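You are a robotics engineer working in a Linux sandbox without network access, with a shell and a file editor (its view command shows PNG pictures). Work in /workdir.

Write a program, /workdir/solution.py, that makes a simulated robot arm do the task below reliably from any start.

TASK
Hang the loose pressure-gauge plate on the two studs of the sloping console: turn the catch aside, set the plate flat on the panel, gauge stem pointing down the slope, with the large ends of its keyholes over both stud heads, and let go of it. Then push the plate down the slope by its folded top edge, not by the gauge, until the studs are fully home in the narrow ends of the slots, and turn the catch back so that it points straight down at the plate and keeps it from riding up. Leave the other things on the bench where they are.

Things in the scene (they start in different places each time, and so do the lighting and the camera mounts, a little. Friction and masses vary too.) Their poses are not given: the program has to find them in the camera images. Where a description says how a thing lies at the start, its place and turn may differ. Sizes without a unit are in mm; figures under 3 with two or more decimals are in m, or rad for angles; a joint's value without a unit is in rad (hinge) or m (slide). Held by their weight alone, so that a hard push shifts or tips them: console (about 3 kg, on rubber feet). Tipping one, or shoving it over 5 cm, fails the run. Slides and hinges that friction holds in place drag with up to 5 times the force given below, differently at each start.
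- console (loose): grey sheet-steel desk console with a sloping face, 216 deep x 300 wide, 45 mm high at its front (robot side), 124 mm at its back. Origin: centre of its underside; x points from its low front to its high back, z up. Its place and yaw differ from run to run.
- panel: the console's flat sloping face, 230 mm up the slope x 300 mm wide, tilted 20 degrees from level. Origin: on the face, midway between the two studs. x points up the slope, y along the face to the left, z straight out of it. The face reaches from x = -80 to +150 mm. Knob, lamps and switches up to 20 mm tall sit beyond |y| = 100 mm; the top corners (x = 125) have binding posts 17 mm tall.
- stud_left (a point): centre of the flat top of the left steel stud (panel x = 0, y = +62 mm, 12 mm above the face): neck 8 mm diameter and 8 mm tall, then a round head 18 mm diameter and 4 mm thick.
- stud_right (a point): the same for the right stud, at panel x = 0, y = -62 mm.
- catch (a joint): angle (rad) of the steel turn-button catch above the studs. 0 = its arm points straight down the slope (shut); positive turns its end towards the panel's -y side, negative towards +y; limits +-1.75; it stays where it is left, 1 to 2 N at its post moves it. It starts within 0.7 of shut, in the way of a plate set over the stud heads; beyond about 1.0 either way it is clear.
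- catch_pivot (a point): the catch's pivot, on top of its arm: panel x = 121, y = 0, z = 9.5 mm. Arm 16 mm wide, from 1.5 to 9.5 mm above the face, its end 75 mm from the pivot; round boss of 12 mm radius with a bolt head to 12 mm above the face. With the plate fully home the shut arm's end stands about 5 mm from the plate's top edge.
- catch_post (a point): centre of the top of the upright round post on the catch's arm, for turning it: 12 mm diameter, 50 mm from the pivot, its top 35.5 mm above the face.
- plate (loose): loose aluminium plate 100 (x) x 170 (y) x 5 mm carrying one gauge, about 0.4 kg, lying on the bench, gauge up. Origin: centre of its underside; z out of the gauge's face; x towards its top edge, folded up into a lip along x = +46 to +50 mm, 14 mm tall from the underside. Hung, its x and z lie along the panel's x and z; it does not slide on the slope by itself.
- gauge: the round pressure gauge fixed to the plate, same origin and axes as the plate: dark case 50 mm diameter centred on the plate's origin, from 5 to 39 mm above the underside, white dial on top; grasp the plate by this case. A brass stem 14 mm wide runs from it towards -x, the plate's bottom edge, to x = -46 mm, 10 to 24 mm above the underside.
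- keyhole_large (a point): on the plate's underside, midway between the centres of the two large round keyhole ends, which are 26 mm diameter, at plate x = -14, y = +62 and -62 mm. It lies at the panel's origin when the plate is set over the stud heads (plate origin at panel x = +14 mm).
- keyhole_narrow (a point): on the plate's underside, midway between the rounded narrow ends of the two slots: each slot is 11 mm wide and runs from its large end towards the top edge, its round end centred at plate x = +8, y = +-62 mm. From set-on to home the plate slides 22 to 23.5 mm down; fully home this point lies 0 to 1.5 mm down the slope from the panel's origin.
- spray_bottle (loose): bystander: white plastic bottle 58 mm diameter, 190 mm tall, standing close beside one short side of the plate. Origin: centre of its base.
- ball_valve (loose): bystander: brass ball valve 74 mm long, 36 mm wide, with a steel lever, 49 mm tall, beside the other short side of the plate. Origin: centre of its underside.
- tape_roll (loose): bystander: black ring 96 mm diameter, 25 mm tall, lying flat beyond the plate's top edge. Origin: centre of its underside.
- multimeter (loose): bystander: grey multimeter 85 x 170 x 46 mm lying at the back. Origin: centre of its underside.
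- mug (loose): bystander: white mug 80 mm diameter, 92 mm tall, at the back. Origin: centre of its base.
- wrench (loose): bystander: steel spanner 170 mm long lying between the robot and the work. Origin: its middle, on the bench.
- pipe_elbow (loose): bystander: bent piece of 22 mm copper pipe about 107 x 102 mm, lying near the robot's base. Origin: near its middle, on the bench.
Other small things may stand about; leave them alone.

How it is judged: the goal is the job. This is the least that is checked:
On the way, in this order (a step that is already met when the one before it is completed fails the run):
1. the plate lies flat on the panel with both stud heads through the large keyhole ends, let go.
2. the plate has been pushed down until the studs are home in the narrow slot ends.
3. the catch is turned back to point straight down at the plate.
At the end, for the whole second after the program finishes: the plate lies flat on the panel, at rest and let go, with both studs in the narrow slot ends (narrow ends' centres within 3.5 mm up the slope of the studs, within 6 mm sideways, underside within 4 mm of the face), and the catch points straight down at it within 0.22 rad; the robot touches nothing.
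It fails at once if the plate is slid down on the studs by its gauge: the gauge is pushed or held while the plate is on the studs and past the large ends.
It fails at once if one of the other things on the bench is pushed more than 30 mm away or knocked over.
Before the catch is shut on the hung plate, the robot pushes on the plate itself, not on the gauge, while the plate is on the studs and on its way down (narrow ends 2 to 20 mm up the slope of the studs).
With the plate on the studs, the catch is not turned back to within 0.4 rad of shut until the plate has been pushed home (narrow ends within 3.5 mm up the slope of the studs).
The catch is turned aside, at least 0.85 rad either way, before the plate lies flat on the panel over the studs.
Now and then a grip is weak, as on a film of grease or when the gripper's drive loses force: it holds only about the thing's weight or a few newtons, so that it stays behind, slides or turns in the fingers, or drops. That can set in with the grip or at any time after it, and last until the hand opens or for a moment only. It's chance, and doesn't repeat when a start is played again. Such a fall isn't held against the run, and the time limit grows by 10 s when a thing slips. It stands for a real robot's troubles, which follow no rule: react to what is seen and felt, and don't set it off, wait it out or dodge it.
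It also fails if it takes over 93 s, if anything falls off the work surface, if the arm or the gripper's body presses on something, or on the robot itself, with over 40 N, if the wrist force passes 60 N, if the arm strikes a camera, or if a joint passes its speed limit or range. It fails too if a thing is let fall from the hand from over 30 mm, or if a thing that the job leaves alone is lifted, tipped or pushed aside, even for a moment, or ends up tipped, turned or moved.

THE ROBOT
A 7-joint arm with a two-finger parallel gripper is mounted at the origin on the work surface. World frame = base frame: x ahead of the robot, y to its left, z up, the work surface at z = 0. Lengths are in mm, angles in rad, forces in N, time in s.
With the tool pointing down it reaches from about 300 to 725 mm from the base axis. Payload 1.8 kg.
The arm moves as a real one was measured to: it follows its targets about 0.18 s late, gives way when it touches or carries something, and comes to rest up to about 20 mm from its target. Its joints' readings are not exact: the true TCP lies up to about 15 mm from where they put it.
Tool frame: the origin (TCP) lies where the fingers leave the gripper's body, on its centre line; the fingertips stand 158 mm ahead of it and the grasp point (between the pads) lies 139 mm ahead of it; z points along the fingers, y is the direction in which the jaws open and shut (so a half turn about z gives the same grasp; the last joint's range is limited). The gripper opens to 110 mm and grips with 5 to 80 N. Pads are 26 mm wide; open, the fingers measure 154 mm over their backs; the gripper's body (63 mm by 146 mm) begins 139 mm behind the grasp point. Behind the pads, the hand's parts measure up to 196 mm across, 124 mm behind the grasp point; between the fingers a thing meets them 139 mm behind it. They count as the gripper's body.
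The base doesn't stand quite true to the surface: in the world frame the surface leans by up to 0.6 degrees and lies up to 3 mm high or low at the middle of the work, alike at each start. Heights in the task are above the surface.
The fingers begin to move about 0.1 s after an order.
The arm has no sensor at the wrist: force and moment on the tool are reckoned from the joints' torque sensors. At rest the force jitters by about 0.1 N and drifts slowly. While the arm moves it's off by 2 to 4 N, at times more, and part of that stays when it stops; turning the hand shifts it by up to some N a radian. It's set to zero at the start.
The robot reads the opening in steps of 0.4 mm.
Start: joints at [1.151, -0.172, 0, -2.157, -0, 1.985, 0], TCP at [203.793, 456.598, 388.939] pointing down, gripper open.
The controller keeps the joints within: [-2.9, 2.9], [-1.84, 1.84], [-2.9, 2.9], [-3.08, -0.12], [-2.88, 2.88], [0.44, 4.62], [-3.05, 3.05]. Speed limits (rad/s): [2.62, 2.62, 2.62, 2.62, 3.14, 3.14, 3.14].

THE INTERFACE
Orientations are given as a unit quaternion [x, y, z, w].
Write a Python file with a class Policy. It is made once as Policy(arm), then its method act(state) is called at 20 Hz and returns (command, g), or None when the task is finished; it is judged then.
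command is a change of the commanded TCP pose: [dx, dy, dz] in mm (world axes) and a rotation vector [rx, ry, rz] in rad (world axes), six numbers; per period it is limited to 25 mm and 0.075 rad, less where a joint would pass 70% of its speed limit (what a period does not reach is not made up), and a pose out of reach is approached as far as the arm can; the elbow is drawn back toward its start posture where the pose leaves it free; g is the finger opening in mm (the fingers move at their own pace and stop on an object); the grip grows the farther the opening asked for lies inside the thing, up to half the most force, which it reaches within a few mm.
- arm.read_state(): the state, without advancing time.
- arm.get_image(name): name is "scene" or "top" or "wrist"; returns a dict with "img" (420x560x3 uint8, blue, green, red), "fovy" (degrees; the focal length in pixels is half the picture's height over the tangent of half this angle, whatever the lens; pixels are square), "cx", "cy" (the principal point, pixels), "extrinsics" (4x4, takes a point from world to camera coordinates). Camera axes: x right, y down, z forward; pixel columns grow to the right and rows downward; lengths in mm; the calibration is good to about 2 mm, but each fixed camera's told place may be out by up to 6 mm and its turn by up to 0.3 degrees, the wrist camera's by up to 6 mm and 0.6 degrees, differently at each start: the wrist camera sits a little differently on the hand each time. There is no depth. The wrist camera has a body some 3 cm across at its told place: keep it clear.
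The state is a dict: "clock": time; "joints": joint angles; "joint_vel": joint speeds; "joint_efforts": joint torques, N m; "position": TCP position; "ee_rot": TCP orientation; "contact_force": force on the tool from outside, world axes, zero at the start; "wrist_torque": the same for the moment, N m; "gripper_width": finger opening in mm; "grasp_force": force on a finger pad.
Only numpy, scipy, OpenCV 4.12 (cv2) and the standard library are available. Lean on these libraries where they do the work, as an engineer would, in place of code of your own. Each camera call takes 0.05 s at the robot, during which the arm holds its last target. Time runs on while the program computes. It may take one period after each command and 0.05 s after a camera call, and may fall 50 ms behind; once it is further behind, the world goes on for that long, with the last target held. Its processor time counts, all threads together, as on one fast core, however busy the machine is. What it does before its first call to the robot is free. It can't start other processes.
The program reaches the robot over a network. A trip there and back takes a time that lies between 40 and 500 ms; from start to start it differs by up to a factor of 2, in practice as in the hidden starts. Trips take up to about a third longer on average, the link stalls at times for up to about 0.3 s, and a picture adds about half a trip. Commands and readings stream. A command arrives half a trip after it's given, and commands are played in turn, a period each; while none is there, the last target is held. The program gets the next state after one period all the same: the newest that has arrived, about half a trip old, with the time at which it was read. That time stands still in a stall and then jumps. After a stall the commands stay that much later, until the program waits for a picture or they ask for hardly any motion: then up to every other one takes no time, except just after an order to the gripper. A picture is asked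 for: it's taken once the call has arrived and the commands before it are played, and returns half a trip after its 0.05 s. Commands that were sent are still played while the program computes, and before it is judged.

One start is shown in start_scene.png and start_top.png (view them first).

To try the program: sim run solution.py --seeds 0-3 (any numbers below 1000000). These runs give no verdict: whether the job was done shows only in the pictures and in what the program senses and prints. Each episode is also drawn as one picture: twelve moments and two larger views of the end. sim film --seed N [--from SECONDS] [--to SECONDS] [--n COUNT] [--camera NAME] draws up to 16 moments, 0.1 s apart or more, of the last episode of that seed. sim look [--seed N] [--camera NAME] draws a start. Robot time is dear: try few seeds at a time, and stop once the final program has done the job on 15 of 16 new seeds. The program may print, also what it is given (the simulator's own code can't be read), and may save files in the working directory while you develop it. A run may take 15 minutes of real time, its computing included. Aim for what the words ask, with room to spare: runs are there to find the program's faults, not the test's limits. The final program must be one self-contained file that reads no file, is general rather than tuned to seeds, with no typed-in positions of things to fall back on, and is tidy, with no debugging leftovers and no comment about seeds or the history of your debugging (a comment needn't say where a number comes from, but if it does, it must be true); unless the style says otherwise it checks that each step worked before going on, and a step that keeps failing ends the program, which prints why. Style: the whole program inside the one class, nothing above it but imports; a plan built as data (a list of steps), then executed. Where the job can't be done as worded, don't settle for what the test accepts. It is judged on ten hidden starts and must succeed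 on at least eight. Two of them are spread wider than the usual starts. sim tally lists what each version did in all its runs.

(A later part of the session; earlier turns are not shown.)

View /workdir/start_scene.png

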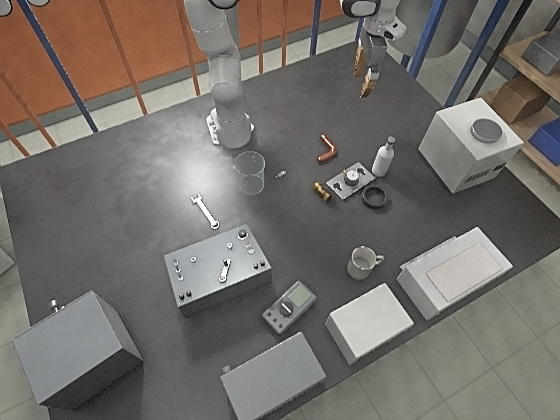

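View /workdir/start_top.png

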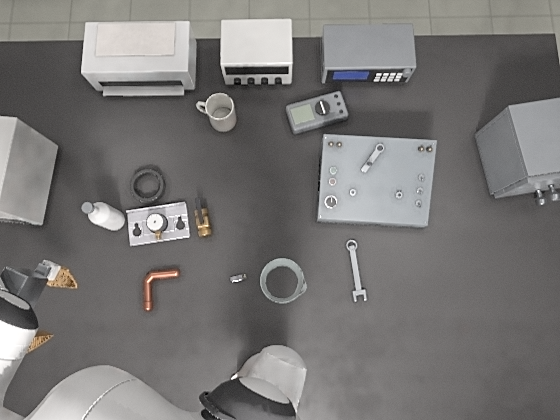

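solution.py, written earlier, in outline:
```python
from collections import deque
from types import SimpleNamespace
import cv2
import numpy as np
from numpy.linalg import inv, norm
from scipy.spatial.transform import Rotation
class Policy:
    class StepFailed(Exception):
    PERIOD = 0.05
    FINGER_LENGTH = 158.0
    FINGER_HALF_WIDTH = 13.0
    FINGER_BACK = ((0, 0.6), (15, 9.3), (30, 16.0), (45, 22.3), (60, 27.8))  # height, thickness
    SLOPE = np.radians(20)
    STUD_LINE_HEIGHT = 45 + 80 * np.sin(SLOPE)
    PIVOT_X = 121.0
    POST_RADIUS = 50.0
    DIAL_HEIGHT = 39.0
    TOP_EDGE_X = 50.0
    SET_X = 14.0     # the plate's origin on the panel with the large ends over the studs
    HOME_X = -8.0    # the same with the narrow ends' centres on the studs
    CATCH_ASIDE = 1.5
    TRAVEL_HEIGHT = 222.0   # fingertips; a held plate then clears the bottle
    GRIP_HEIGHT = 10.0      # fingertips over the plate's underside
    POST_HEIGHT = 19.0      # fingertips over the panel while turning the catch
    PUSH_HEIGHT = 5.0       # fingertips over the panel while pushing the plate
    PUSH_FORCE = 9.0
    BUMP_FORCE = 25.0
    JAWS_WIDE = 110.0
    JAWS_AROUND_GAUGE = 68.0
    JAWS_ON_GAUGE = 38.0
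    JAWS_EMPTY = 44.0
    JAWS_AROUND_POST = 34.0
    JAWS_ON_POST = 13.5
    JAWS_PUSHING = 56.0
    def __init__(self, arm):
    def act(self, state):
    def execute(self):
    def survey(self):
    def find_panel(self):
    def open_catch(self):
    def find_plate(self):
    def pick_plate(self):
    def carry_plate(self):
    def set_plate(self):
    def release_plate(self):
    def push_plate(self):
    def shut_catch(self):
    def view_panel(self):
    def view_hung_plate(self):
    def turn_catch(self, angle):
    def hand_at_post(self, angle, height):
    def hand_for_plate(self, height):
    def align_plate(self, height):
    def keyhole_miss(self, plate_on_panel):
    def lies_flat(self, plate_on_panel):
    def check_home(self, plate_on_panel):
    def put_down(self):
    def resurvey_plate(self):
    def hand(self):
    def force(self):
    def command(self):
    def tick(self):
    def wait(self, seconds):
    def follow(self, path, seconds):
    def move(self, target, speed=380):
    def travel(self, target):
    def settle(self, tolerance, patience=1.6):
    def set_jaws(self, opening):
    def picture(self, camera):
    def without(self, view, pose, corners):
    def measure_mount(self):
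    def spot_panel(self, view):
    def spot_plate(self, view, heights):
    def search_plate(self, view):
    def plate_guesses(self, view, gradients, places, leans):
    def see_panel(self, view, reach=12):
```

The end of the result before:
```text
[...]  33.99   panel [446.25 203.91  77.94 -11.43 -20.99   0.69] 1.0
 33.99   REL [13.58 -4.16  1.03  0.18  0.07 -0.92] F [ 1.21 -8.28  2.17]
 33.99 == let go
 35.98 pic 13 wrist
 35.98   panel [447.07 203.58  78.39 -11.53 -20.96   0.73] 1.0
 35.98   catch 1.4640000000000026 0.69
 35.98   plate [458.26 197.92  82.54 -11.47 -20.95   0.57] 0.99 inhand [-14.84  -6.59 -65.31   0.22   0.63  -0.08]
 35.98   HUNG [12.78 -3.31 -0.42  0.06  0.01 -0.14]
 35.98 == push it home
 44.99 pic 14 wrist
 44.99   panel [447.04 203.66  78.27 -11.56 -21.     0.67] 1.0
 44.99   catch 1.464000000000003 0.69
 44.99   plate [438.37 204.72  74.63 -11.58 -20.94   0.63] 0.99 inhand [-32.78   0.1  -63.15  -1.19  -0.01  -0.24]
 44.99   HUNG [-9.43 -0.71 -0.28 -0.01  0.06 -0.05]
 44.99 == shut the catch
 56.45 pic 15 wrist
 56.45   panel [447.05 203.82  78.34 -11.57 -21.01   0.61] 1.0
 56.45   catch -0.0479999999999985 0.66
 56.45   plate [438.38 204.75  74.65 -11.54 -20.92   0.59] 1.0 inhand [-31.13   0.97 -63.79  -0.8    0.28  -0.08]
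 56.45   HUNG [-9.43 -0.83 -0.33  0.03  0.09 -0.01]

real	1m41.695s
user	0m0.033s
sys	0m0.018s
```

View /workdir/pics/film_7_0.png

```bash
cd /workdir; cat > tr.py <<'E'
import sys,pickle,numpy as np
from solution import Policy as P, inv
np.set_printoptions(precision=1,suppress=True,linewidth=220,formatter={'float':lambda x:'%6.1f'%x})
log,pics,txt=pickle.load(open(f'data/r_{sys.argv[1]}.pkl','rb'));a,b=map(float,sys.argv[2:4]);k=int(sys.argv[4]) if len(sys.argv)>4 else 3
p=P(None)
for i,(s,g,bias,j,step,pan) in enumerate(log):
    if a<=s['clock']<=b and i%k==0:
        p.state=s;F=inv(pan) if 'pick' not in step and 'carry' not in step else np.eye(4);R=F[:3,:3];d=p.difference(p.hand(),g)
        print('%.2f'%s['clock'],'goal',(F@g)[:3,3],'err',R@d[:3],np.degrees(R@d[3:]),'bias',R@bias[:3],np.degrees(R@bias[3:]),'F',R@s['contact_force'],'w %.1f gf %.1f'%(s['gripper_width'],s['grasp_force']))
E
python3 tr.py 216542462 4 13 4; echo; python3 tr.py 216542462 18 23 4; echo; python3 tr.py 216542462 26.5 44 3
```

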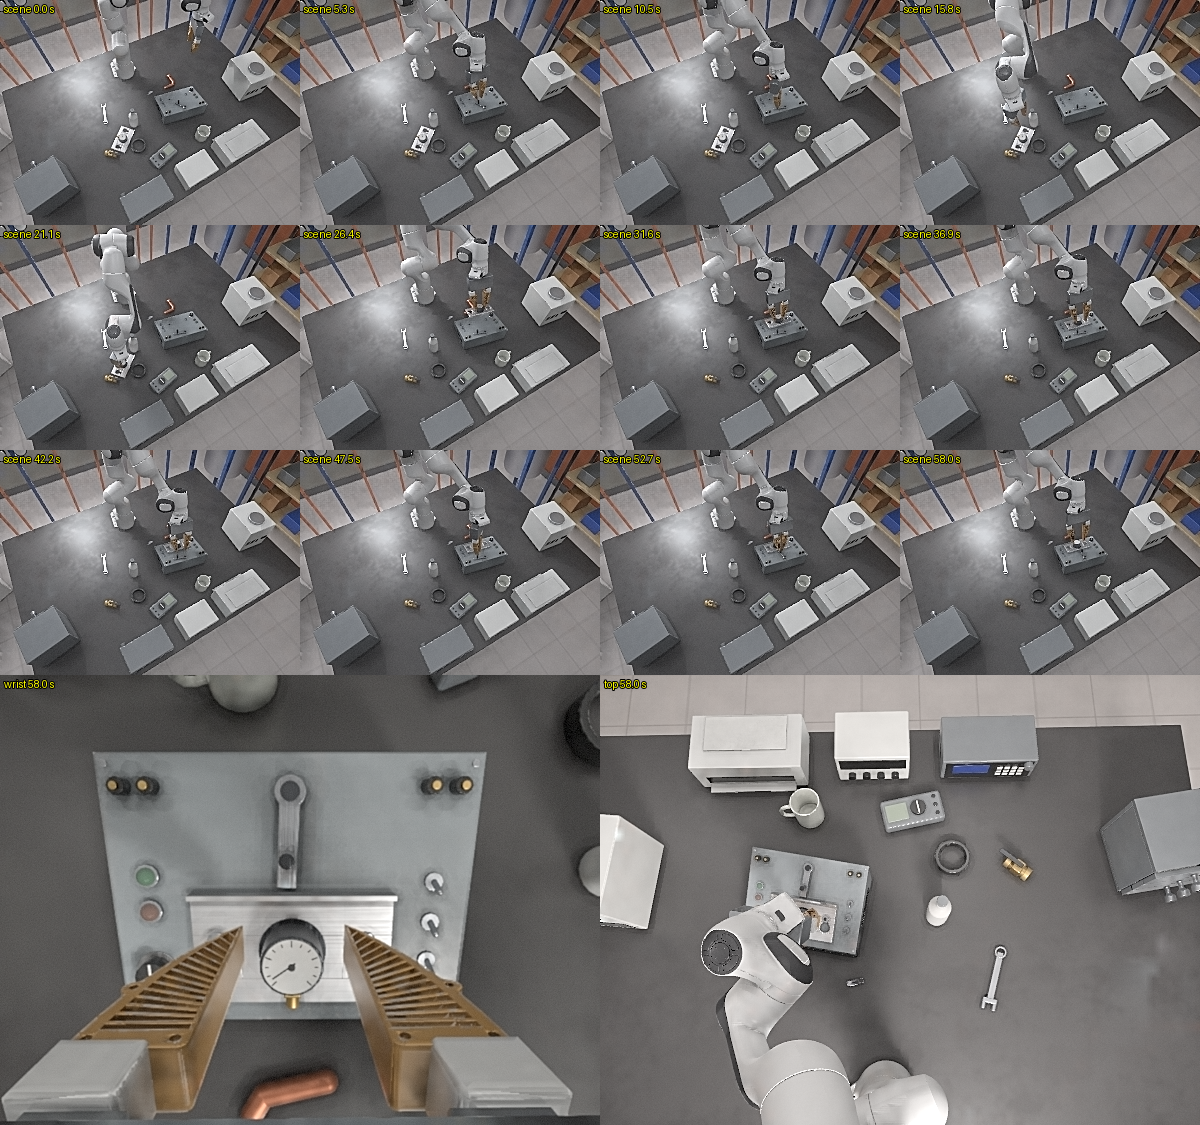

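```text
4.13 goal [  20.0    0.0   62.0] err [  -5.9   -4.0   -5.5] [  -0.2    0.3   -0.1] bias [   4.3    3.8    0.7] [   0.4   -0.9   -0.8] F [   7.0   -5.0   -0.5] w 68.0 gf 0.0
4.47 goal [  29.7   -3.9   60.7] err [  -9.1    4.5   -0.1] [   0.2   -0.3   -2.5] bias [   5.9    4.3    2.2] [   0.4   -0.9   -0.8] F [   6.8   -6.0   -1.3] w 68.0 gf 0.0
4.67 goal [  53.3  -14.6   55.5] err [ -29.7   15.6    6.3] [   0.3   -0.6   -9.9] bias [   6.0    3.8    2.5] [   0.3   -0.9   -0.8] F [   4.6   -5.4   -1.1] w 37.0 gf 0.0
4.87 goal [  74.5  -24.1   50.8] err [ -34.0   17.5   11.2] [   0.5   -0.4  -11.2] bias [   6.0    3.5    2.2] [   0.3   -0.8   -0.8] F [   5.1   -5.6   -0.4] w 34.0 gf 0.0
5.07 goal [  78.1  -25.7   50.0] err [ -11.9    4.2    7.7] [   0.3   -0.3   -5.4] bias [   6.0    3.6    1.4] [   0.2   -0.7   -0.7] F [   7.5   -4.8   -0.3] w 34.0 gf 0.0
5.27 goal [  78.1  -25.7   50.0] err [  -0.6   -1.6    2.8] [  -0.1   -0.2   -2.3] bias [   6.0    4.3    0.1] [   0.2   -0.6    0.1] F [   6.6   -5.0    0.7] w 34.0 gf 0.0
5.47 goal [  78.1  -25.7   47.7] err [  -0.9   -0.4    2.4] [  -0.1   -0.0   -1.3] bias [   6.2    4.7   -0.4] [   0.3   -0.6    0.8] F [   5.9   -3.9    0.3] w 34.0 gf 0.0
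5.67 goal [  78.1  -25.7   34.5] err [  -1.3    0.9   14.6] [  -0.1   -0.0   -0.4] bias [   6.6    4.6   -0.3] [   0.3   -0.6    1.1] F [   6.4   -4.1   -0.2] w 34.0 gf 0.0
5.87 goal [  78.1  -25.7   21.3] err [  -0.0    2.1   21.8] [   0.2   -0.2   -0.0] bias [   6.8    4.1   -0.4] [   0.3   -0.5    1.1] F [   6.7   -2.5    0.3] w 34.0 gf 0.0
6.07 goal [  78.1  -25.7   19.0] err [   0.1    0.7    9.5] [   0.2   -0.1    0.4] bias [   6.7    3.7   -0.5] [   0.2   -0.5    1.0] F [   6.0   -2.1   -0.8] w 34.0 gf 0.0
6.26 goal [  78.1  -25.7   19.0] err [  -2.0   -0.7   -1.1] [  -0.0    0.3    0.6] bias [   7.3    3.9   -0.6] [   0.2   -0.6    0.8] F [   6.3   -3.8   -2.1] w 34.0 gf 0.0
6.47 goal [  78.1  -25.7   19.0] err [  -0.9    0.4   -1.7] [  -0.0    0.3    0.7] bias [   8.0    3.9    0.3] [   0.2   -0.7    0.5] F [   6.1   -3.0   -0.4] w 34.0 gf 0.0
6.67 goal [  78.1  -25.7   19.0] err [   0.6    1.1   -0.9] [   0.0    0.1    0.7] bias [   7.9    3.5    0.8] [   0.2   -0.8    0.2] F [   5.8   -2.7   -0.2] w 34.0 gf 0.0
6.86 goal [  78.1  -25.7   19.0] err [   1.1    0.6   -0.9] [  -0.0    0.1    0.6] bias [   7.5    3.1    1.2] [   0.2   -0.8   -0.1] F [   5.0   -2.3   -0.6] w 15.1 gf 0.0
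7.07 goal [  78.2  -25.8   19.0] err [   1.4    0.3   -1.0] [  -0.1    0.0    0.5] bias [   6.9    3.0    1.6] [   0.2   -0.9   -0.4] F [   4.7   -2.5   -0.4] w 13.6 gf 0.0
7.27 goal [  80.0  -28.7   19.0] err [  -0.1    3.1   -1.0] [  -0.1   -0.0   -1.8] bias [   6.1    2.9    2.1] [   0.3   -0.9   -0.6] F [   4.9   -1.9   -0.4] w 13.6 gf 0.0
7.47 goal [  84.3  -34.0   19.0] err [  -4.2    8.1   -1.0] [  -0.1   -0.0   -6.4] bias [   5.5    2.6    2.4] [   0.3   -0.9   -0.6] F [   5.5   -2.5   -1.2] w 13.6 gf 0.0
7.67 goal [  90.9  -39.9   19.0] err [  -9.2   12.4   -1.2] [  -0.1   -0.1   -9.2] bias [   5.1    2.1    2.8] [   0.4   -0.9   -0.7] F [   4.8    0.2   -0.8] w 13.6 gf 0.8
7.87 goal [  99.0  -44.9   19.0] err [ -13.9   13.2   -1.8] [  -0.1   -0.2  -10.1] bias [   4.9    1.5    3.3] [   0.4   -0.8   -1.4] F [   4.6    0.0    1.1] w 13.6 gf 0.9
8.06 goal [ 107.3  -48.1   19.0] err [ -15.3    8.9   -1.8] [  -0.1   -0.3  -10.4] bias [   4.9    0.9    3.8] [   0.4   -0.8   -1.8] F [   3.8    0.5    0.3] w 13.6 gf 1.0
8.27 goal [ 113.9  -49.5   19.0] err [ -13.9    4.2   -1.1] [   0.1   -0.3   -9.1] bias [   5.2    0.6    4.2] [   0.4   -0.7   -1.9] F [   1.7   -0.1   -1.3] w 13.6 gf 1.0
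8.47 goal [ 117.3  -49.9   19.0] err [ -10.4    1.7    0.5] [   0.4   -0.4   -6.5] bias [   5.3    0.6    4.3] [   0.4   -0.6   -2.1] F [   2.2   -0.1   -1.8] w 13.6 gf 0.9
8.67 goal [ 117.5  -49.9   19.0] err [  -5.7    1.2    1.7] [   0.6   -0.5   -3.5] bias [   5.9    0.5    3.7] [   0.1   -0.4   -2.0] F [   0.2   -0.6   -0.8] w 13.6 gf 0.7
8.87 goal [ 117.5  -49.9   19.0] err [  -3.4    2.1    2.0] [   0.7   -0.6   -2.6] bias [   7.3   -0.3    2.8] [  -0.1   -0.1   -1.1] F [   0.8   -0.1   -0.2] w 13.6 gf 0.7
9.06 goal [ 117.5  -49.9   19.0] err [  -1.3    2.0    1.6] [   0.7   -0.6   -1.9] bias [   8.2   -1.2    2.1] [  -0.4    0.1   -0.1] F [  -0.6   -1.6    0.8] w 13.6 gf 0.7
9.27 goal [ 117.5  -49.9   19.0] err [   1.2    1.3    1.5] [   0.5   -0.4   -0.9] bias [   8.1   -1.9    1.4] [  -0.7    0.3    0.5] F [   0.6   -0.5    2.5] w 13.6 gf 0.8
9.45 goal [ 117.5  -49.9   19.0] err [   2.3    1.1    1.3] [   0.3   -0.3   -0.3] bias [   7.2   -2.4    0.8] [  -0.8    0.5    0.7] F [   0.5   -0.2    1.3] w 13.6 gf 0.8
9.67 goal [ 117.5  -49.9   19.0] err [   2.5    1.2    0.8] [   0.1   -0.2    0.1] bias [   6.2   -2.9    0.4] [  -0.9    0.6    0.7] F [   0.9   -1.2    1.3] w 13.6 gf 0.7
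9.87 goal [ 117.5  -49.9   19.0] err [   2.4    1.2    0.4] [   0.1   -0.2    0.2] bias [   5.1   -3.4    0.1] [  -0.9    0.7    0.6] F [   1.6   -1.1    1.2] w 13.6 gf 0.6
10.07 goal [ 117.5  -49.9   19.0] err [   2.3    1.1    0.2] [   0.0   -0.2    0.2] bias [   4.1   -3.9    0.0] [  -1.0    0.8    0.5] F [   1.9   -1.4    1.6] w 13.6 gf 0.6
10.27 goal [ 117.5  -49.9   19.0] err [   2.3    1.1    0.2] [   0.0   -0.1    0.1] bias [   3.0   -4.4   -0.1] [  -1.0    0.8    0.4] F [   2.2   -1.3    1.5] w 13.6 gf 0.6
10.47 goal [ 119.7  -48.8   19.2] err [  -0.1   -0.0   -0.0] [  -0.0    0.0   -0.0] bias [  -0.7   -0.3   -0.1] [  -0.0    0.0   -0.0] F [   2.5   -0.7    1.3] w 13.6 gf 0.6
10.67 goal [ 119.7  -48.8   19.2] err [  -0.1   -0.1   -0.1] [  -0.0    0.0   -0.0] bias [  -0.9   -0.4   -0.1] [  -0.0    0.0   -0.0] F [   3.3   -1.8    0.6] w 31.4 gf 0.0
10.87 goal [ 119.6  -48.8   20.1] err [   0.2   -0.4   -1.0] [  -0.1   -0.0   -0.0] bias [  -1.0   -0.3   -0.0] [   0.0    0.1    0.0] F [   3.0   -1.4    1.2] w 34.0 gf 0.0
11.07 goal [ 118.6  -49.3   35.6] err [   1.3   -0.0  -16.5] [  -0.1   -0.1   -0.0] bias [  -1.0   -0.1    0.0] [   0.1    0.1    0.0] F [   3.0   -1.3    0.7] w 34.0 gf 0.0
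11.26 goal [ 117.5  -49.8   51.1] err [   1.8    2.4  -31.2] [   0.2   -0.1   -0.2] bias [  -1.0   -0.2    0.0] [   0.1    0.1    0.1] F [   1.5   -2.1   -0.4] w 34.0 gf 0.0
11.47 goal [ 113.3  -47.7   52.4] err [   7.2    2.8  -21.2] [   0.6   -0.5    1.8] bias [  -1.3   -1.2    0.8] [  -0.1    0.1    0.2] F [   1.7   -0.7   -1.8] w 34.0 gf 0.0
11.67 goal [  97.4  -39.6   54.1] err [  24.9   -5.7   -8.5] [   0.9   -1.8   10.0] bias [  -2.5   -2.6    2.6] [  -0.2    0.2    0.3] F [   2.9   -0.6   -0.1] w 60.9 gf 0.0
11.86 goal [  74.8  -28.0   56.4] err [  39.3  -13.9   -6.6] [   0.9   -1.7   18.4] bias [  -3.0   -3.4    3.2] [  -0.3    0.2    0.5] F [   4.1   -1.3   -1.4] w 68.0 gf 0.0
12.07 goal [  50.8  -15.8   58.8] err [  41.8  -14.1   -7.9] [   0.6   -0.3   21.1] bias [  -3.2   -3.9    3.5] [  -0.3    0.2    0.6] F [   5.6   -1.8   -1.4] w 68.0 gf 0.0
12.27 goal [  30.9   -5.6   60.9] err [  36.2  -10.3   -7.6] [   0.5    1.2   19.4] bias [  -3.6   -4.5    3.9] [  -0.4    0.2    0.4] F [   3.2   -2.0   -0.9] w 68.0 gf 0.0
12.46 goal [  20.5   -0.3   61.9] err [  21.6   -6.4   -5.1] [   0.1    2.0   13.6] bias [  -3.9   -5.1    4.4] [  -0.4    0.2   -0.0] F [   6.5   -4.1   -1.1] w 68.0 gf 0.0
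12.67 goal [  20.0   -0.0   62.0] err [   0.7   -1.0   -1.0] [  -0.6    1.5    5.0] bias [  -3.5   -5.6    4.8] [  -0.2   -0.1   -1.0] F [   6.4   -4.9   -1.7] w 68.0 gf 0.0
12.87 goal [  20.0   -0.0   62.0] err [  -6.3   -2.1    1.4] [  -0.9    1.0    1.5] bias [  -1.4   -5.2    4.5] [   0.2   -0.6   -2.0] F [   7.8   -5.4   -0.6] w 68.0 gf 0.0

18.00 goal [ 509.0 -272.5   66.2] err [  -0.8   -0.3    0.2] [   0.4    1.1    0.2] bias [   2.8    0.4    4.0] [   0.1   -1.0    0.5] F [   2.2   -0.0    0.4] w 68.0 gf 0.0
18.32 goal [ 509.1 -272.3   61.8] err [   3.4   -2.1    4.0] [   0.3    0.3    0.1] bias [   1.7    1.1    4.0] [  -0.0   -1.2    0.4] F [   2.3   -1.6   -0.9] w 68.0 gf 0.0
18.52 goal [ 509.3 -271.8   51.0] err [   4.0   -1.7   12.6] [   0.4    0.0    0.1] bias [   0.2    1.7    4.1] [  -0.2   -1.3    0.4] F [   2.9   -2.0    0.9] w 68.0 gf 0.0
18.73 goal [ 509.6 -271.2   37.5] err [   2.1    0.2   19.0] [   0.4   -0.3    0.1] bias [  -0.9    1.7    4.2] [  -0.3   -1.2    0.3] F [   1.1   -1.3   -1.0] w 68.0 gf 0.0
18.92 goal [ 509.9 -270.6   24.9] err [  -1.2    2.7   22.7] [   0.5   -0.4    0.0] bias [  -1.0    1.0    4.2] [  -0.4   -1.0    0.3] F [   4.0   -2.3    0.1] w 68.0 gf 0.0
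19.12 goal [ 510.1 -270.2   16.9] err [  -3.0    3.9   18.9] [   0.4   -0.5    0.0] bias [  -0.4   -0.3    3.9] [  -0.5   -0.9    0.2] F [   2.9   -0.5    0.2] w 68.0 gf 0.0
19.32 goal [ 510.1 -270.1   15.7] err [  -2.9    3.9    8.8] [   0.4   -0.4    0.1] bias [   0.6   -1.9    4.3] [  -0.7   -0.7    0.2] F [   1.5   -0.9   -1.2] w 68.0 gf 0.0
19.52 goal [ 510.1 -270.1   15.7] err [  -3.5    4.1    3.1] [   0.5   -0.2    0.2] bias [   1.9   -3.7    3.9] [  -0.9   -0.6    0.1] F [   2.9   -0.6   -0.8] w 68.0 gf 0.0
19.73 goal [ 510.1 -270.1   15.7] err [  -3.9    3.1    2.7] [   0.4   -0.2    0.4] bias [   3.5   -5.3    2.7] [  -1.1   -0.5   -0.0] F [   3.3    0.2    0.7] w 68.0 gf 0.0
19.93 goal [ 510.1 -270.1   15.7] err [  -3.6    2.1    2.9] [   0.3   -0.1    0.7] bias [   5.2   -6.4    1.4] [  -1.2   -0.4   -0.3] F [   2.9   -0.0    0.5] w 68.0 gf 0.0
20.12 goal [ 510.1 -270.1   15.7] err [  -2.4    1.1    2.7] [   0.1   -0.1    0.6] bias [   6.5   -7.1    0.2] [  -1.3   -0.4   -0.6] F [   2.6    0.9    0.7] w 68.0 gf 0.0
20.32 goal [ 510.1 -270.1   15.7] err [  -0.9    0.5    1.3] [   0.0   -0.0    0.3] bias [   7.1   -7.4   -0.7] [  -1.3   -0.3   -0.7] F [   2.6   -0.3   -0.0] w 68.0 gf 0.0
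20.52 goal [ 510.1 -270.1   15.7] err [   0.1    0.0   -0.1] [  -0.0    0.0    0.1] bias [   7.2   -7.4   -0.8] [  -1.3   -0.3   -0.8] F [   3.6   -1.1   -0.6] w 68.0 gf 0.0
20.72 goal [ 510.1 -270.1   15.7] err [   0.3   -0.1   -0.9] [  -0.0    0.1    0.0] bias [   7.2   -7.4   -0.8] [  -1.3   -0.3   -0.8] F [   2.3   -0.4    4.2] w 47.2 gf 40.0
20.92 goal [ 510.1 -270.1   16.9] err [   0.4   -0.2   -2.2] [  -0.0    0.1    0.0] bias [   7.2   -7.4   -0.8] [  -1.3   -0.3   -0.8] F [   0.2    1.7    5.5] w 47.2 gf 40.0
21.12 goal [ 510.1 -270.1   24.4] err [   0.4   -0.2   -9.6] [  -0.0    0.1    0.0] bias [   7.2   -7.4   -0.8] [  -1.3   -0.3   -0.8] F [   0.1    1.7    4.6] w 47.2 gf 40.0
21.32 goal [ 510.1 -270.1   33.4] err [   0.5   -0.3  -18.4] [  -0.1    0.1    0.0] bias [   7.2   -7.4   -0.8] [  -1.3   -0.3   -0.8] F [   1.3    1.2   -0.2] w 47.2 gf 40.0
21.52 goal [ 510.1 -270.1   37.7] err [   2.4   -1.5  -21.4] [  -0.2   -0.1    0.0] bias [   7.2   -7.4   -0.8] [  -1.3   -0.3   -0.8] F [   3.1    0.8   -6.1] w 47.2 gf 40.0
21.73 goal [ 510.1 -270.1   37.7] err [   6.4   -3.8  -18.2] [  -0.4   -0.5    0.0] bias [   5.2   -6.2    4.0] [  -1.2   -0.2   -0.8] F [   2.8   -0.3   -6.5] w 47.2 gf 40.0
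21.93 goal [ 510.1 -270.1   37.7] err [   7.4   -4.2  -15.9] [  -0.4   -0.6    0.0] bias [   1.9   -4.3   11.0] [  -0.9    0.0   -0.8] F [   3.3   -0.0   -5.0] w 47.2 gf 40.0
22.15 goal [ 510.1 -270.1   47.9] err [   5.0   -2.6  -19.8] [  -0.2   -0.3    0.0] bias [  -0.5   -3.1   15.7] [  -0.8    0.2   -0.8] F [   2.7   -0.4   -5.8] w 47.2 gf 40.0
22.43 goal [ 510.1 -270.1   74.3] err [   4.4   -2.2  -39.4] [  -0.1   -0.3    0.0] bias [  -1.7   -2.5   17.6] [  -0.8    0.3   -0.8] F [   2.9    0.4   -5.4] w 47.2 gf 40.0
22.63 goal [ 510.1 -270.1  110.3] err [   2.8   -1.2  -72.1] [   0.0   -0.1    0.0] bias [  -2.1   -2.3   18.2] [  -0.8    0.3   -0.8] F [   2.8   -0.9   -7.4] w 47.2 gf 40.0
22.84 goal [ 510.1 -270.1  149.5] err [   1.0    0.2  -90.4] [   0.3    0.3    0.0] bias [  -2.2   -2.3   19.1] [  -0.8    0.3   -0.8] F [   1.8   -0.1   -5.2] w 47.2 gf 40.0

26.59 goal [ 439.7  204.5  134.2] err [  -2.5   -0.6   50.5] [  -0.9   -0.6   -1.5] bias [   5.5    4.2   10.1] [   0.3   -2.1   -1.4] F [   4.4   -8.3   -2.4] w 47.2 gf 40.0
26.74 goal [ 439.7  204.5  134.2] err [  -2.3   -2.2   28.3] [  -0.8   -0.5   -1.5] bias [   6.1    4.5    6.8] [   0.4   -2.0   -1.0] F [   6.1   -8.1   -2.7] w 47.2 gf 40.0
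26.88 goal [ 439.7  204.5  134.2] err [  -2.7   -2.7   11.0] [  -0.6   -0.3   -1.3] bias [   6.8    5.4    3.7] [   0.6   -1.9   -0.6] F [   4.1   -8.8   -2.9] w 47.2 gf 40.0
26.92 goal [  13.1    0.1   53.9] err [   0.6   -3.0    8.5] [  -1.0   -0.3   -1.0] bias [   6.4    7.7   -1.2] [   1.0   -1.6   -0.6] F [   4.7   -6.7   -5.5] w 47.2 gf 40.0
27.49 goal [  13.2    0.2   48.6] err [  -3.3    0.9   -0.8] [  -0.1    0.2   -0.1] bias [   7.4    7.4    0.7] [   1.1   -1.7   -0.5] F [   6.2   -5.2   -4.8] w 47.2 gf 40.0
27.65 goal [  13.3    0.3   40.4] err [  -2.9    1.0    5.7] [  -0.0    0.1    0.1] bias [   8.3    7.1    2.4] [   1.1   -1.7   -0.6] F [   4.9   -5.0   -4.4] w 47.2 gf 40.0
27.80 goal [  13.4    0.3   32.7] err [  -1.5    0.5   10.3] [   0.0   -0.1    0.1] bias [   8.8    6.9    2.8] [   1.1   -1.7   -0.6] F [   4.3   -6.6   -3.4] w 47.2 gf 40.0
27.95 goal [  13.4    0.4   29.3] err [  -0.9    0.2    8.0] [   0.0   -0.3    0.1] bias [   9.0    6.8    2.9] [   1.1   -1.7   -0.6] F [   4.3   -6.6   -3.3] w 47.2 gf 40.0
28.10 goal [  13.4    0.4   29.3] err [  -2.3    0.4    1.0] [   0.1   -0.1    0.1] bias [   9.4    6.7    2.9] [   1.1   -1.6   -0.7] F [   5.9   -5.4   -3.7] w 47.2 gf 40.0
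28.24 goal [  13.4    0.4   29.3] err [  -3.5   -0.8   -4.0] [   0.1    0.2    0.1] bias [  10.5    6.8    3.7] [   1.1   -1.6   -0.7] F [   4.2   -5.7   -5.7] w 47.2 gf 40.0
28.40 goal [  13.4    0.4   29.3] err [  -3.2   -2.6   -5.7] [  -0.0    0.3    0.0] bias [  11.6    7.5    5.5] [   1.1   -1.7   -0.7] F [   6.1   -5.4   -4.5] w 47.2 gf 40.0
28.42 goal [  13.4    0.4   29.3] err [  -3.1   -2.7   -5.7] [  -0.0    0.3    0.0] bias [  12.6    8.4    7.4] [   1.1   -1.8   -0.7] F [   5.8   -5.5   -4.6] w 47.2 gf 40.0
28.70 goal [  13.4    0.4   29.3] err [  -2.5   -1.3   -4.3] [   0.2    0.1   -0.0] bias [  13.6    9.1    9.2] [   1.1   -1.9   -0.7] F [   6.5   -4.7   -5.3] w 47.2 gf 40.0
28.84 goal [  13.4    0.4   29.3] err [  -2.7   -0.8   -4.1] [   0.2    0.1    0.0] bias [  14.4    9.4   10.5] [   1.0   -1.9   -0.7] F [   5.9   -4.2   -5.4] w 47.2 gf 40.0
29.00 goal [  13.4    0.4   29.3] err [  -1.9    0.1   -3.2] [   0.3   -0.0    0.0] bias [  15.2    9.5   11.7] [   0.9   -1.9   -0.8] F [   6.2   -5.6   -4.8] w 47.2 gf 40.0
29.15 goal [  13.4    0.4   29.3] err [  -0.4    1.7   -1.8] [   0.5   -0.2    0.0] bias [  15.5    9.1   12.5] [   0.8   -1.9   -0.8] F [   5.7   -6.9   -5.0] w 47.2 gf 40.0
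29.30 goal [  13.4    0.4   29.3] err [   1.1    3.3   -0.4] [   0.7   -0.4    0.0] bias [  15.3    8.2   12.7] [   0.5   -1.8   -0.8] F [   5.5   -6.5   -5.6] w 47.2 gf 40.0
29.45 goal [  13.4    0.4   29.3] err [   2.4    4.4    0.7] [   0.8   -0.5    0.0] bias [  14.6    6.8   12.6] [   0.3   -1.6   -0.8] F [   5.3   -6.4   -5.7] w 47.2 gf 40.0
29.59 goal [  13.4    0.4   29.3] err [   3.3    5.0    1.5] [   0.9   -0.7    0.0] bias [  13.6    5.2   12.2] [   0.0   -1.4   -0.8] F [   4.1   -6.1   -5.3] w 47.2 gf 40.0
< truncated lines 90-94 >
...  -0.8] F [   6.4   -4.8   -4.5] w 47.2 gf 40.0
30.82 goal [  13.5    0.4   29.4] err [   0.6   -0.9    1.5] [  -0.1   -0.1   -0.0] bias [  10.2    3.3    8.3] [  -0.5   -0.8   -0.8] F [   6.8   -4.8   -3.5] w 47.2 gf 40.0
30.98 goal [  13.5    0.4   29.4] err [  -0.1   -1.0    0.8] [  -0.2   -0.0   -0.0] bias [  10.1    3.7    8.0] [  -0.4   -0.8   -0.7] F [   6.3   -5.5   -3.6] w 47.2 gf 40.0
31.12 goal [  13.5    0.4   29.4] err [  -0.8   -1.1    0.0] [  -0.2    0.1   -0.0] bias [  10.3    4.0    7.9] [  -0.3   -0.8   -0.7] F [   6.5   -5.6   -3.6] w 47.2 gf 40.0
31.27 goal [  13.5    0.4   29.4] err [  -1.3   -1.2   -0.5] [  -0.2    0.1    0.0] bias [  10.7    4.4    8.0] [  -0.3   -0.8   -0.7] F [   7.0   -5.6   -4.5] w 47.2 gf 40.0
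31.43 goal [  13.5    0.4   29.4] err [  -1.4   -1.0   -0.8] [  -0.2    0.2    0.0] bias [  11.2    4.8    8.3] [  -0.2   -0.9   -0.7] F [   6.9   -5.8   -4.6] w 47.2 gf 40.0
31.57 goal [  13.5    0.4   29.4] err [  -1.2   -0.7   -0.8] [  -0.1    0.2    0.0] bias [  11.6    5.0    8.5] [  -0.2   -0.9   -0.8] F [   6.5   -5.9   -4.3] w 47.2 gf 40.0
31.72 goal [  13.5    0.4   29.4] err [  -0.8   -0.3   -0.7] [  -0.1    0.1    0.0] bias [  11.9    5.2    8.8] [  -0.2   -1.0   -0.8] F [   6.5   -5.7   -4.2] w 47.2 gf 40.0
31.82 goal [  13.5    0.3   29.3] err [  -0.5   -0.0   -0.4] [  -0.0    0.1    0.0] bias [  12.1    5.2    9.0] [  -0.2   -1.0   -0.8] F [   6.5   -6.0   -3.9] w 47.2 gf 40.0
32.30 goal [  13.5    0.3   27.4] err [   0.5    0.6    2.2] [   0.1   -0.0   -0.0] bias [  11.9    5.0    8.9] [  -0.2   -1.0   -0.8] F [   6.7   -5.9   -4.1] w 47.2 gf 40.0
32.45 goal [  13.5    0.3   24.1] err [   0.6    0.4    5.2] [   0.1   -0.1    0.0] bias [  11.7    4.8    8.9] [  -0.2   -1.0   -0.8] F [   6.3   -5.7   -4.6] w 47.2 gf 40.0
32.60 goal [  13.5    0.4   20.5] err [   0.3   -0.7    7.4] [  -0.1   -0.1    0.0] bias [  11.6    4.9    9.0] [  -0.2   -0.9   -0.8] F [   6.3   -7.2   -4.3] w 47.2 gf 40.0
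32.75 goal [  13.5    0.4   17.6] err [  -0.4   -2.3    7.5] [  -0.4    0.0   -0.0] bias [  11.7    5.4    9.1] [  -0.1   -0.9   -0.8] F [   6.3   -6.0   -2.4] w 47.2 gf 40.0
32.90 goal [  13.5    0.4   16.4] err [  -1.2   -3.7    5.4] [  -0.7    0.2   -0.0] bias [  12.0    6.4    9.0] [   0.1   -1.0   -0.8] F [   4.1   -6.4   -2.2] w 47.2 gf 40.0
33.05 goal [  13.5    0.4   15.0] err [  -1.3   -3.7    4.4] [  -0.8    0.3   -0.0] bias [  12.0    6.4    9.0] [   0.1   -1.0   -0.8] F [   4.7   -5.8   -2.1] w 47.2 gf 40.0
33.20 goal [  13.5    0.4   12.0] err [  -1.5   -3.8    6.0] [  -0.9    0.5   -0.0] bias [  12.0    6.4    9.0] [   0.1   -1.0   -0.8] F [   5.3   -5.5   -2.4] w 47.2 gf 40.0
33.35 goal [  13.5    0.4    8.6] err [  -1.2   -3.9    8.2] [  -1.0    0.4   -0.0] bias [  12.0    6.4    9.0] [   0.1   -1.0   -0.8] F [   6.0   -5.0   -3.3] w 47.2 gf 40.0
33.50 goal [  13.5    0.4    6.6] err [  -1.0   -4.1    8.1] [  -1.0    0.3   -0.0] bias [  12.0    6.4    9.0] [   0.1   -1.0   -0.8] F [   5.0   -4.5   -3.4] w 47.2 gf 40.0
33.65 goal [  13.5    0.4    6.4] err [  -1.2   -4.3    5.2] [  -1.0    0.4   -0.0] bias [  12.0    6.4    9.0] [   0.1   -1.0   -0.8] F [   4.5   -5.2   -3.9] w 47.2 gf 40.0
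33.80 goal [  13.5    0.4    6.4] err [  -1.0   -4.2    4.7] [  -1.0    0.3    0.1] bias [  12.0    6.4    9.0] [   0.1   -1.0   -0.8] F [   3.3   -7.9    2.1] w 47.2 gf 40.0
33.95 goal [  13.5    0.4    6.4] err [  -0.9   -4.2    4.7] [  -1.0    0.3    0.1] bias [  12.0    6.4    9.0] [   0.1   -1.0   -0.8] F [   3.4   -7.9    0.9] w 47.2 gf 40.0
34.23 goal [  13.8    0.5    6.6] err [  -0.8   -4.1    4.9] [  -1.0    0.2    0.2] bias [  12.0    6.4    9.0] [   0.1   -1.0   -0.8] F [   4.0   -6.8   -1.1] w 47.2 gf 40.0
34.38 goal [  13.8    0.5    6.6] err [   1.8   -2.8    5.9] [  -0.8   -0.0    0.1] bias [  12.0    6.4    9.0] [   0.1   -1.0   -0.8] F [   8.0   -6.4   -1.2] w 64.6 gf 0.0
34.52 goal [  13.8    0.5    6.6] err [   6.8   -0.6    8.0] [  -0.6   -0.4   -0.0] bias [  12.0    6.4    9.0] [   0.1   -1.0   -0.8] F [   7.6   -6.0    1.2] w 68.0 gf 0.0
34.67 goal [  13.8    0.4    9.9] err [   8.0   -0.1    5.2] [  -0.5   -0.5   -0.1] bias [  12.0    6.4    9.0] [   0.1   -1.0   -0.8] F [   7.3   -5.6    1.1] w 68.0 gf 0.0
34.83 goal [  13.9    0.4   23.5] err [   7.8    0.3   -8.3] [  -0.5   -0.5   -0.1] bias [  12.0    6.4    9.0] [   0.1   -1.0   -0.8] F [   7.6   -6.0    0.9] w 68.0 gf 0.0
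34.98 goal [  14.0    0.4   39.9] err [   8.1    2.6  -23.3] [  -0.3   -0.6    0.0] bias [  12.0    6.4    9.0] [   0.1   -1.0   -0.8] F [   7.3   -5.5   -1.0] w 68.0 gf 0.0
35.12 goal [  14.1    0.4   50.7] err [   9.0    5.8  -27.3] [   0.0   -0.6   -0.6] bias [  12.0    6.4    9.0] [   0.1   -1.0   -0.8] F [   6.9   -6.2   -3.6] w 68.0 gf 0.5
35.27 goal [  15.6    0.3   54.3] err [   8.4    6.1  -17.7] [  -0.1   -0.6   -1.0] bias [  10.8    5.7    8.8] [   0.1   -0.9   -0.6] F [   6.0   -7.9   -1.3] w 68.0 gf 0.3
35.42 goal [  19.6    0.0   61.2] err [   7.8    9.1  -10.2] [   0.2   -1.1   -1.2] bias [   8.0    3.9    8.9] [   0.1   -0.6   -0.4] F [   7.3   -7.4   -0.8] w 68.0 gf 0.0
35.57 goal [  20.0   -0.0   62.0] err [   9.3    9.2   -3.2] [   0.3   -1.4   -1.0] bias [   4.8    1.3    9.0] [   0.0   -0.2   -0.1] F [   6.6   -7.3   -0.2] w 68.0 gf 0.0
35.73 goal [  20.0   -0.0   62.0] err [  10.2    6.5    1.6] [   0.2   -1.2   -0.7] bias [   1.7   -0.9    8.8] [  -0.0    0.2    0.1] F [   6.7   -5.8    0.3] w 68.0 gf 0.0
35.88 goal [  20.0   -0.0   62.0] err [   9.8    4.3    3.4] [   0.0   -1.0   -0.5] bias [  -1.6   -2.5    7.8] [  -0.1    0.5    0.3] F [   5.6   -6.9    0.8] w 68.0 gf 0.0
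36.14 goal [  22.6   -0.0   61.2] err [   2.1    2.5    2.8] [  -0.1   -0.3   -0.1] bias [  -4.2   -3.6    6.8] [  -0.0    0.7    0.4] F [   8.0   -5.2    1.1] w 68.0 gf 0.0
36.30 goal [  37.9   -0.8   58.4] err [ -15.2    2.3    4.5] [  -0.2   -0.1    0.0] bias [  -5.3   -4.0    6.5] [   0.0    0.8    0.4] F [   7.7   -4.5   -0.5] w 60.5 gf 0.0
36.44 goal [  58.3   -1.9   54.7] err [ -34.1    1.1    7.6] [  -0.2   -0.0    0.1] bias [  -5.4   -4.1    6.3] [   0.0    0.8    0.4] F [   5.7   -4.4    0.3] w 56.3 gf 0.0
36.60 goal [  76.1   -2.9   51.4] err [ -43.1   -3.4   10.9] [  -0.1   -0.1    0.2] bias [  -5.5   -3.7    6.1] [   0.0    0.8    0.4] F [   5.2   -5.4    0.6] w 55.9 gf 0.0
36.75 goal [  83.8   -3.3   50.0] err [ -32.8   -5.5   12.8] [   0.2   -0.3    0.2] bias [  -5.4   -3.0    5.5] [   0.0    0.8    0.4] F [   5.6   -6.6   -1.0] w 55.9 gf 0.0
36.89 goal [  83.8   -3.3   47.3] err [ -15.6   -6.5   13.3] [   0.2   -0.4    0.1] bias [  -5.5   -1.6    4.1] [  -0.0    0.9    0.4] F [   9.1   -4.9    0.1] w 55.9 gf 0.0
37.05 goal [  83.8   -3.3   40.3] err [  -7.0   -5.5   15.5] [   0.1   -0.2   -0.0] bias [  -5.2    0.2    2.4] [  -0.0    0.9    0.4] F [   7.2   -6.5   -1.6] w 55.9 gf 0.0
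37.20 goal [  83.8   -3.3   30.9] err [  -8.3   -4.6   19.2] [  -0.2    0.3    0.1] bias [  -3.4    1.5    1.8] [  -0.0    0.9    0.4] F [   8.4   -7.7    0.8] w 55.9 gf 0.0
37.35 goal [  83.8   -3.3   20.8] err [ -11.2   -4.5   22.3] [  -0.5    1.0    0.2] bias [  -1.2    2.4    1.7] [   0.1    0.8    0.3] F [   7.8   -7.2    0.0] w 55.9 gf 0.0
37.50 goal [  83.8   -3.3   12.0] err [ -11.3   -2.6   22.5] [  -0.3    1.2    0.3] bias [   1.0    3.0    1.7] [   0.2    0.5    0.3] F [   7.9   -6.4   -0.1] w 55.9 gf 0.0
37.64 goal [  83.8   -3.3    6.3] err [  -9.3   -2.0   18.7] [  -0.2    1.2    0.7] bias [   3.1    3.5    1.5] [   0.2    0.3    0.2] F [   6.8   -6.7   -0.3] w 55.9 gf 0.0
37.80 goal [  83.8   -3.3    5.0] err [  -6.9   -1.9    9.9] [  -0.2    1.1    1.0] bias [   5.0    4.0    1.5] [   0.2   -0.0   -0.1] F [   6.6   -5.5    0.8] w 55.9 gf 0.0
37.95 goal [  83.8   -3.3    5.0] err [  -5.1   -1.2    3.4] [  -0.2    1.0    0.9] bias [   6.8    4.4    1.3] [   0.3   -0.3   -0.3] F [   6.3   -4.7   -0.8] w 55.9 gf 0.0
38.10 goal [  83.8   -3.3    5.0] err [  -3.2   -0.1    1.2] [  -0.2    0.7    0.7] bias [   8.1    4.6    1.2] [   0.4   -0.6   -0.6] F [   6.4   -5.6   -0.6] w 55.9 gf 0.0
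38.25 goal [  83.8   -3.3    5.0] err [  -1.0    0.9    1.6] [  -0.1    0.4    0.4] bias [   8.7    4.4    0.7] [   0.4   -0.8   -0.8] F [   8.3   -7.5   -1.1] w 55.9 gf 0.0
38.39 goal [  83.8   -3.3    5.0] err [   0.5    1.2    1.9] [  -0.1    0.1    0.2] bias [   8.7    4.0    0.1] [   0.5   -0.8   -0.9] F [   8.4   -6.1   -0.6] w 55.9 gf 0.0
38.55 goal [  83.8   -3.3    5.0] err [   1.6    1.1    2.0] [  -0.1   -0.1    0.0] bias [   8.3    3.6   -0.5] [   0.5   -0.8   -0.9] F [   8.1   -5.8   -1.1] w 55.9 gf 0.0
38.70 goal [  83.8   -3.3    5.0] err [   2.2    1.0    1.7] [  -0.1   -0.1   -0.0] bias [   7.6    3.3   -1.1] [   0.5   -0.8   -0.9] F [   7.7   -5.5   -1.2] w 55.9 gf 0.0
38.85 goal [  83.8   -3.3    5.0] err [   2.2    0.9    1.0] [  -0.1   -0.1   -0.1] bias [   6.9    3.0   -1.6] [   0.5   -0.7   -0.9] F [   7.7   -6.0   -1.3] w 55.9 gf 0.0
39.00 goal [  83.8   -3.3    5.0] err [   2.0    0.7    0.3] [  -0.0   -0.1   -0.1] bias [   6.2    2.7   -1.7] [   0.5   -0.7   -0.8] F [   7.7   -5.0   -0.9] w 55.9 gf 0.0
39.14 goal [  83.8   -3.3    5.0] err [   1.8    0.6   -0.2] [  -0.1   -0.1   -0.1] bias [   5.6    2.5   -1.7] [   0.6   -0.7   -0.8] F [   7.3   -4.1   -0.6] w 55.9 gf 0.0
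39.29 goal [  83.8   -3.3    5.0] err [   1.8    0.5   -0.4] [  -0.1   -0.0   -0.1] bias [   5.0    2.4   -1.6] [   0.6   -0.7   -0.8] F [   7.3   -4.6   -0.7] w 55.9 gf 0.0
39.45 goal [  83.8   -3.3    5.0] err [   1.8    0.4   -0.4] [  -0.1   -0.0   -0.1] bias [   4.4    2.2   -1.5] [   0.6   -0.7   -0.7] F [   7.2   -4.4   -0.6] w 55.9 gf 0.0
39.60 goal [  83.8   -3.3    5.0] err [   1.8    0.4   -0.4] [  -0.1   -0.0   -0.1] bias [   3.8    2.1   -1.3] [   0.6   -0.6   -0.7] F [   7.2   -4.3   -0.6] w 55.9 gf 0.0
39.74 goal [  81.1   -3.3    5.0] err [   4.5    0.4   -0.4] [  -0.1   -0.0   -0.1] bias [   3.2    1.9   -1.2] [   0.6   -0.6   -0.6] F [   7.3   -4.2   -0.5] w 55.9 gf 0.0
39.90 goal [  78.4   -3.3    5.0] err [   7.1    0.4   -0.5] [  -0.1   -0.0   -0.1] bias [   2.7    1.8   -1.1] [   0.7   -0.6   -0.6] F [   7.4   -4.2   -0.3] w 55.9 gf 0.0
40.04 goal [  75.7   -3.3    5.0] err [   8.6    0.1   -1.2] [  -0.1   -0.0    0.0] bias [   2.3    1.7   -0.8] [   0.7   -0.6   -0.6] F [   7.6   -4.3   -1.4] w 55.9 gf 0.0
40.20 goal [  73.0   -2.2    5.0] err [   8.7   -1.7   -2.6] [  -0.1    0.0    0.1] bias [   1.8    1.8   -0.1] [   0.7   -0.6   -0.6] F [   7.2   -4.9   -0.8] w 55.9 gf 0.0
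40.35 goal [  70.3   -1.0    5.0] err [   9.0   -3.4   -3.9] [  -0.1    0.1    0.1] bias [   1.3    2.1    1.0] [   0.7   -0.6   -0.6] F [   7.5   -5.2   -0.5] w 55.9 gf 0.0
40.49 goal [  67.6   -0.0    5.0] err [   9.2   -3.9   -4.6] [  -0.1    0.2    0.0] bias [   0.7    2.4    2.3] [   0.7   -0.7   -0.6] F [   7.0   -4.8    0.1] w 55.9 gf 0.0
40.65 goal [  64.9   -0.0    5.0] err [   9.3   -2.0   -4.7] [  -0.1    0.1    0.0] bias [   0.1    2.6    3.8] [   0.8   -0.7   -0.6] F [   8.5   -4.2    0.7] w 55.9 gf 0.6
40.80 goal [  62.2   -0.0    5.0] err [   9.8   -0.9   -4.2] [  -0.1    0.1    0.0] bias [  -0.7    2.6    5.2] [   0.8   -0.8   -0.7] F [   7.4   -4.2   -0.5] w 55.9 gf 0.4
40.95 goal [  59.5    0.0    5.0] err [   9.2   -0.0   -3.3] [  -0.0    0.1    0.0] bias [  -1.5    2.7    6.3] [   0.8   -0.8   -0.7] F [   6.6   -5.1    0.7] w 55.9 gf 0.3
41.10 goal [  56.8   -0.0    5.0] err [   8.2    0.5   -1.9] [  -0.0    0.1    0.0] bias [  -1.9    2.6    7.1] [   0.8   -0.8   -0.7] F [   7.7   -5.2   -0.7] w 55.9 gf 0.4
41.25 goal [  54.1   -0.0    5.0] err [   7.7    0.9   -0.4] [   0.1    0.0   -0.0] bias [  -2.0    2.5    7.2] [   0.8   -0.8   -0.7] F [   8.5   -5.4   -1.6] w 55.9 gf 0.3
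41.40 goal [  51.4   -0.0    5.0] err [   7.1    0.8    0.5] [   0.1   -0.0   -0.0] bias [  -2.0    2.5    7.2] [   0.8   -0.8   -0.7] F [   8.6   -5.3   -1.4] w 55.9 gf 0.3
41.55 goal [  48.7    0.0    5.0] err [   7.0    0.8    1.0] [   0.1   -0.0   -0.0] bias [  -2.0    2.5    7.2] [   0.8   -0.8   -0.7] F [   7.5   -3.7   -1.2] w 55.9 gf 0.4
41.70 goal [  46.0   -0.0    5.0] err [   7.5    1.0    1.1] [   0.1   -0.1   -0.0] bias [  -2.0    2.5    7.2] [   0.8   -0.8   -0.7] F [   8.2   -4.0   -1.6] w 55.9 gf 0.9
41.84 goal [  43.3   -0.0    5.0] err [   9.9    1.3    1.3] [   0.2   -0.3    0.1] bias [  -2.0    2.5    7.2] [   0.8   -0.8   -0.7] F [   9.4   -4.7   -2.6] w 55.9 gf 1.4
41.99 goal [  40.6   -0.0    5.0] err [  12.3    1.4    1.4] [   0.3   -0.4    0.1] bias [  -2.0    2.5    7.2] [   0.8   -0.8   -0.7] F [  10.7   -4.9   -2.8] w 55.9 gf 1.8
42.15 goal [  37.9   -0.0    5.0] err [  14.5    1.8    1.7] [   0.4   -0.5    0.1] bias [  -2.0    2.5    7.2] [   0.8   -0.8   -0.7] F [  11.6   -5.0   -3.9] w 55.9 gf 2.2
42.30 goal [  35.2   -0.0    5.0] err [  16.9    1.9    2.1] [   0.4   -0.7    0.1] bias [  -2.0    2.5    7.2] [   0.8   -0.8   -0.7] F [  13.0   -5.8   -5.1] w 55.9 gf 2.9
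42.44 goal [  32.5   -0.0    5.0] err [  19.5    2.0    2.3] [   0.5   -0.8    0.0] bias [  -2.0    2.5    7.2] [   0.8   -0.8   -0.7] F [  14.2   -5.9   -5.1] w 55.9 gf 3.4
42.59 goal [  30.7   -0.0    5.0] err [  21.1    2.1    2.5] [   0.5   -1.0    0.0] bias [  -2.0    2.5    7.2] [   0.8   -0.8   -0.7] F [  15.3   -6.2   -5.2] w 55.9 gf 3.9
42.75 goal [  31.7   -0.0    5.0] err [  19.9    2.1    2.9] [   0.6   -1.1    0.0] bias [  -2.0    2.5    7.2] [   0.8   -0.8   -0.7] F [  16.7   -6.0   -6.1] w 55.9 gf 4.4
42.89 goal [  42.7   -0.0    5.4] err [   8.8    2.2    2.8] [   0.6   -1.2    0.0] bias [  -2.0    2.5    7.2] [   0.8   -0.8   -0.7] F [  16.8   -5.5   -5.9] w 55.9 gf 4.4
43.04 goal [  55.9   -0.0    5.9] err [  -4.3    2.1    2.4] [   0.6   -1.2    0.0] bias [  -2.0    2.5    7.2] [   0.8   -0.8   -0.7] F [  15.7   -5.2   -5.6] w 55.9 gf 3.9
43.20 goal [  59.6    0.0    6.0] err [  -7.2    2.1    2.5] [   0.7   -1.3   -0.1] bias [  -2.0    2.5    7.2] [   0.8   -0.8   -0.7] F [   9.7   -5.2   -2.4] w 55.9 gf 1.0
43.34 goal [  59.6    0.0    6.0] err [  -6.1    2.4    2.9] [   0.8   -1.2   -0.6] bias [  -2.0    2.5    7.2] [   0.8   -0.8   -0.7] F [   7.4   -4.9   -0.7] w 55.9 gf 0.0
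43.50 goal [  59.6   -0.0   13.2] err [  -5.1    2.9   -3.8] [   0.9   -1.2   -0.8] bias [  -1.2    1.6    6.1] [   0.5   -0.5   -0.4] F [   6.6   -4.7   -0.6] w 55.9 gf 0.0
43.65 goal [  59.6   -0.0   29.0] err [  -4.9    3.3  -19.3] [   1.0   -1.1   -0.9] bias [   0.0    0.9    5.6] [   0.3   -0.2   -0.2] F [   6.0   -5.1   -0.2] w 66.2 gf 0.0
43.80 goal [  59.6   -0.0   44.8] err [  -3.4    2.6  -32.2] [   0.8   -0.6   -0.8] bias [   0.6    0.4    5.5] [   0.2   -0.1   -0.1] F [   6.8   -5.7   -2.0] w 68.0 gf 0.0
43.88 goal [  59.6   -0.0   52.0] err [  -1.9    2.1  -34.8] [   0.6   -0.4   -0.7] bias [   0.9    0.1    5.5] [   0.1   -0.0   -0.0] F [   7.1   -5.9   -2.4] w 68.0 gf 0.0
```

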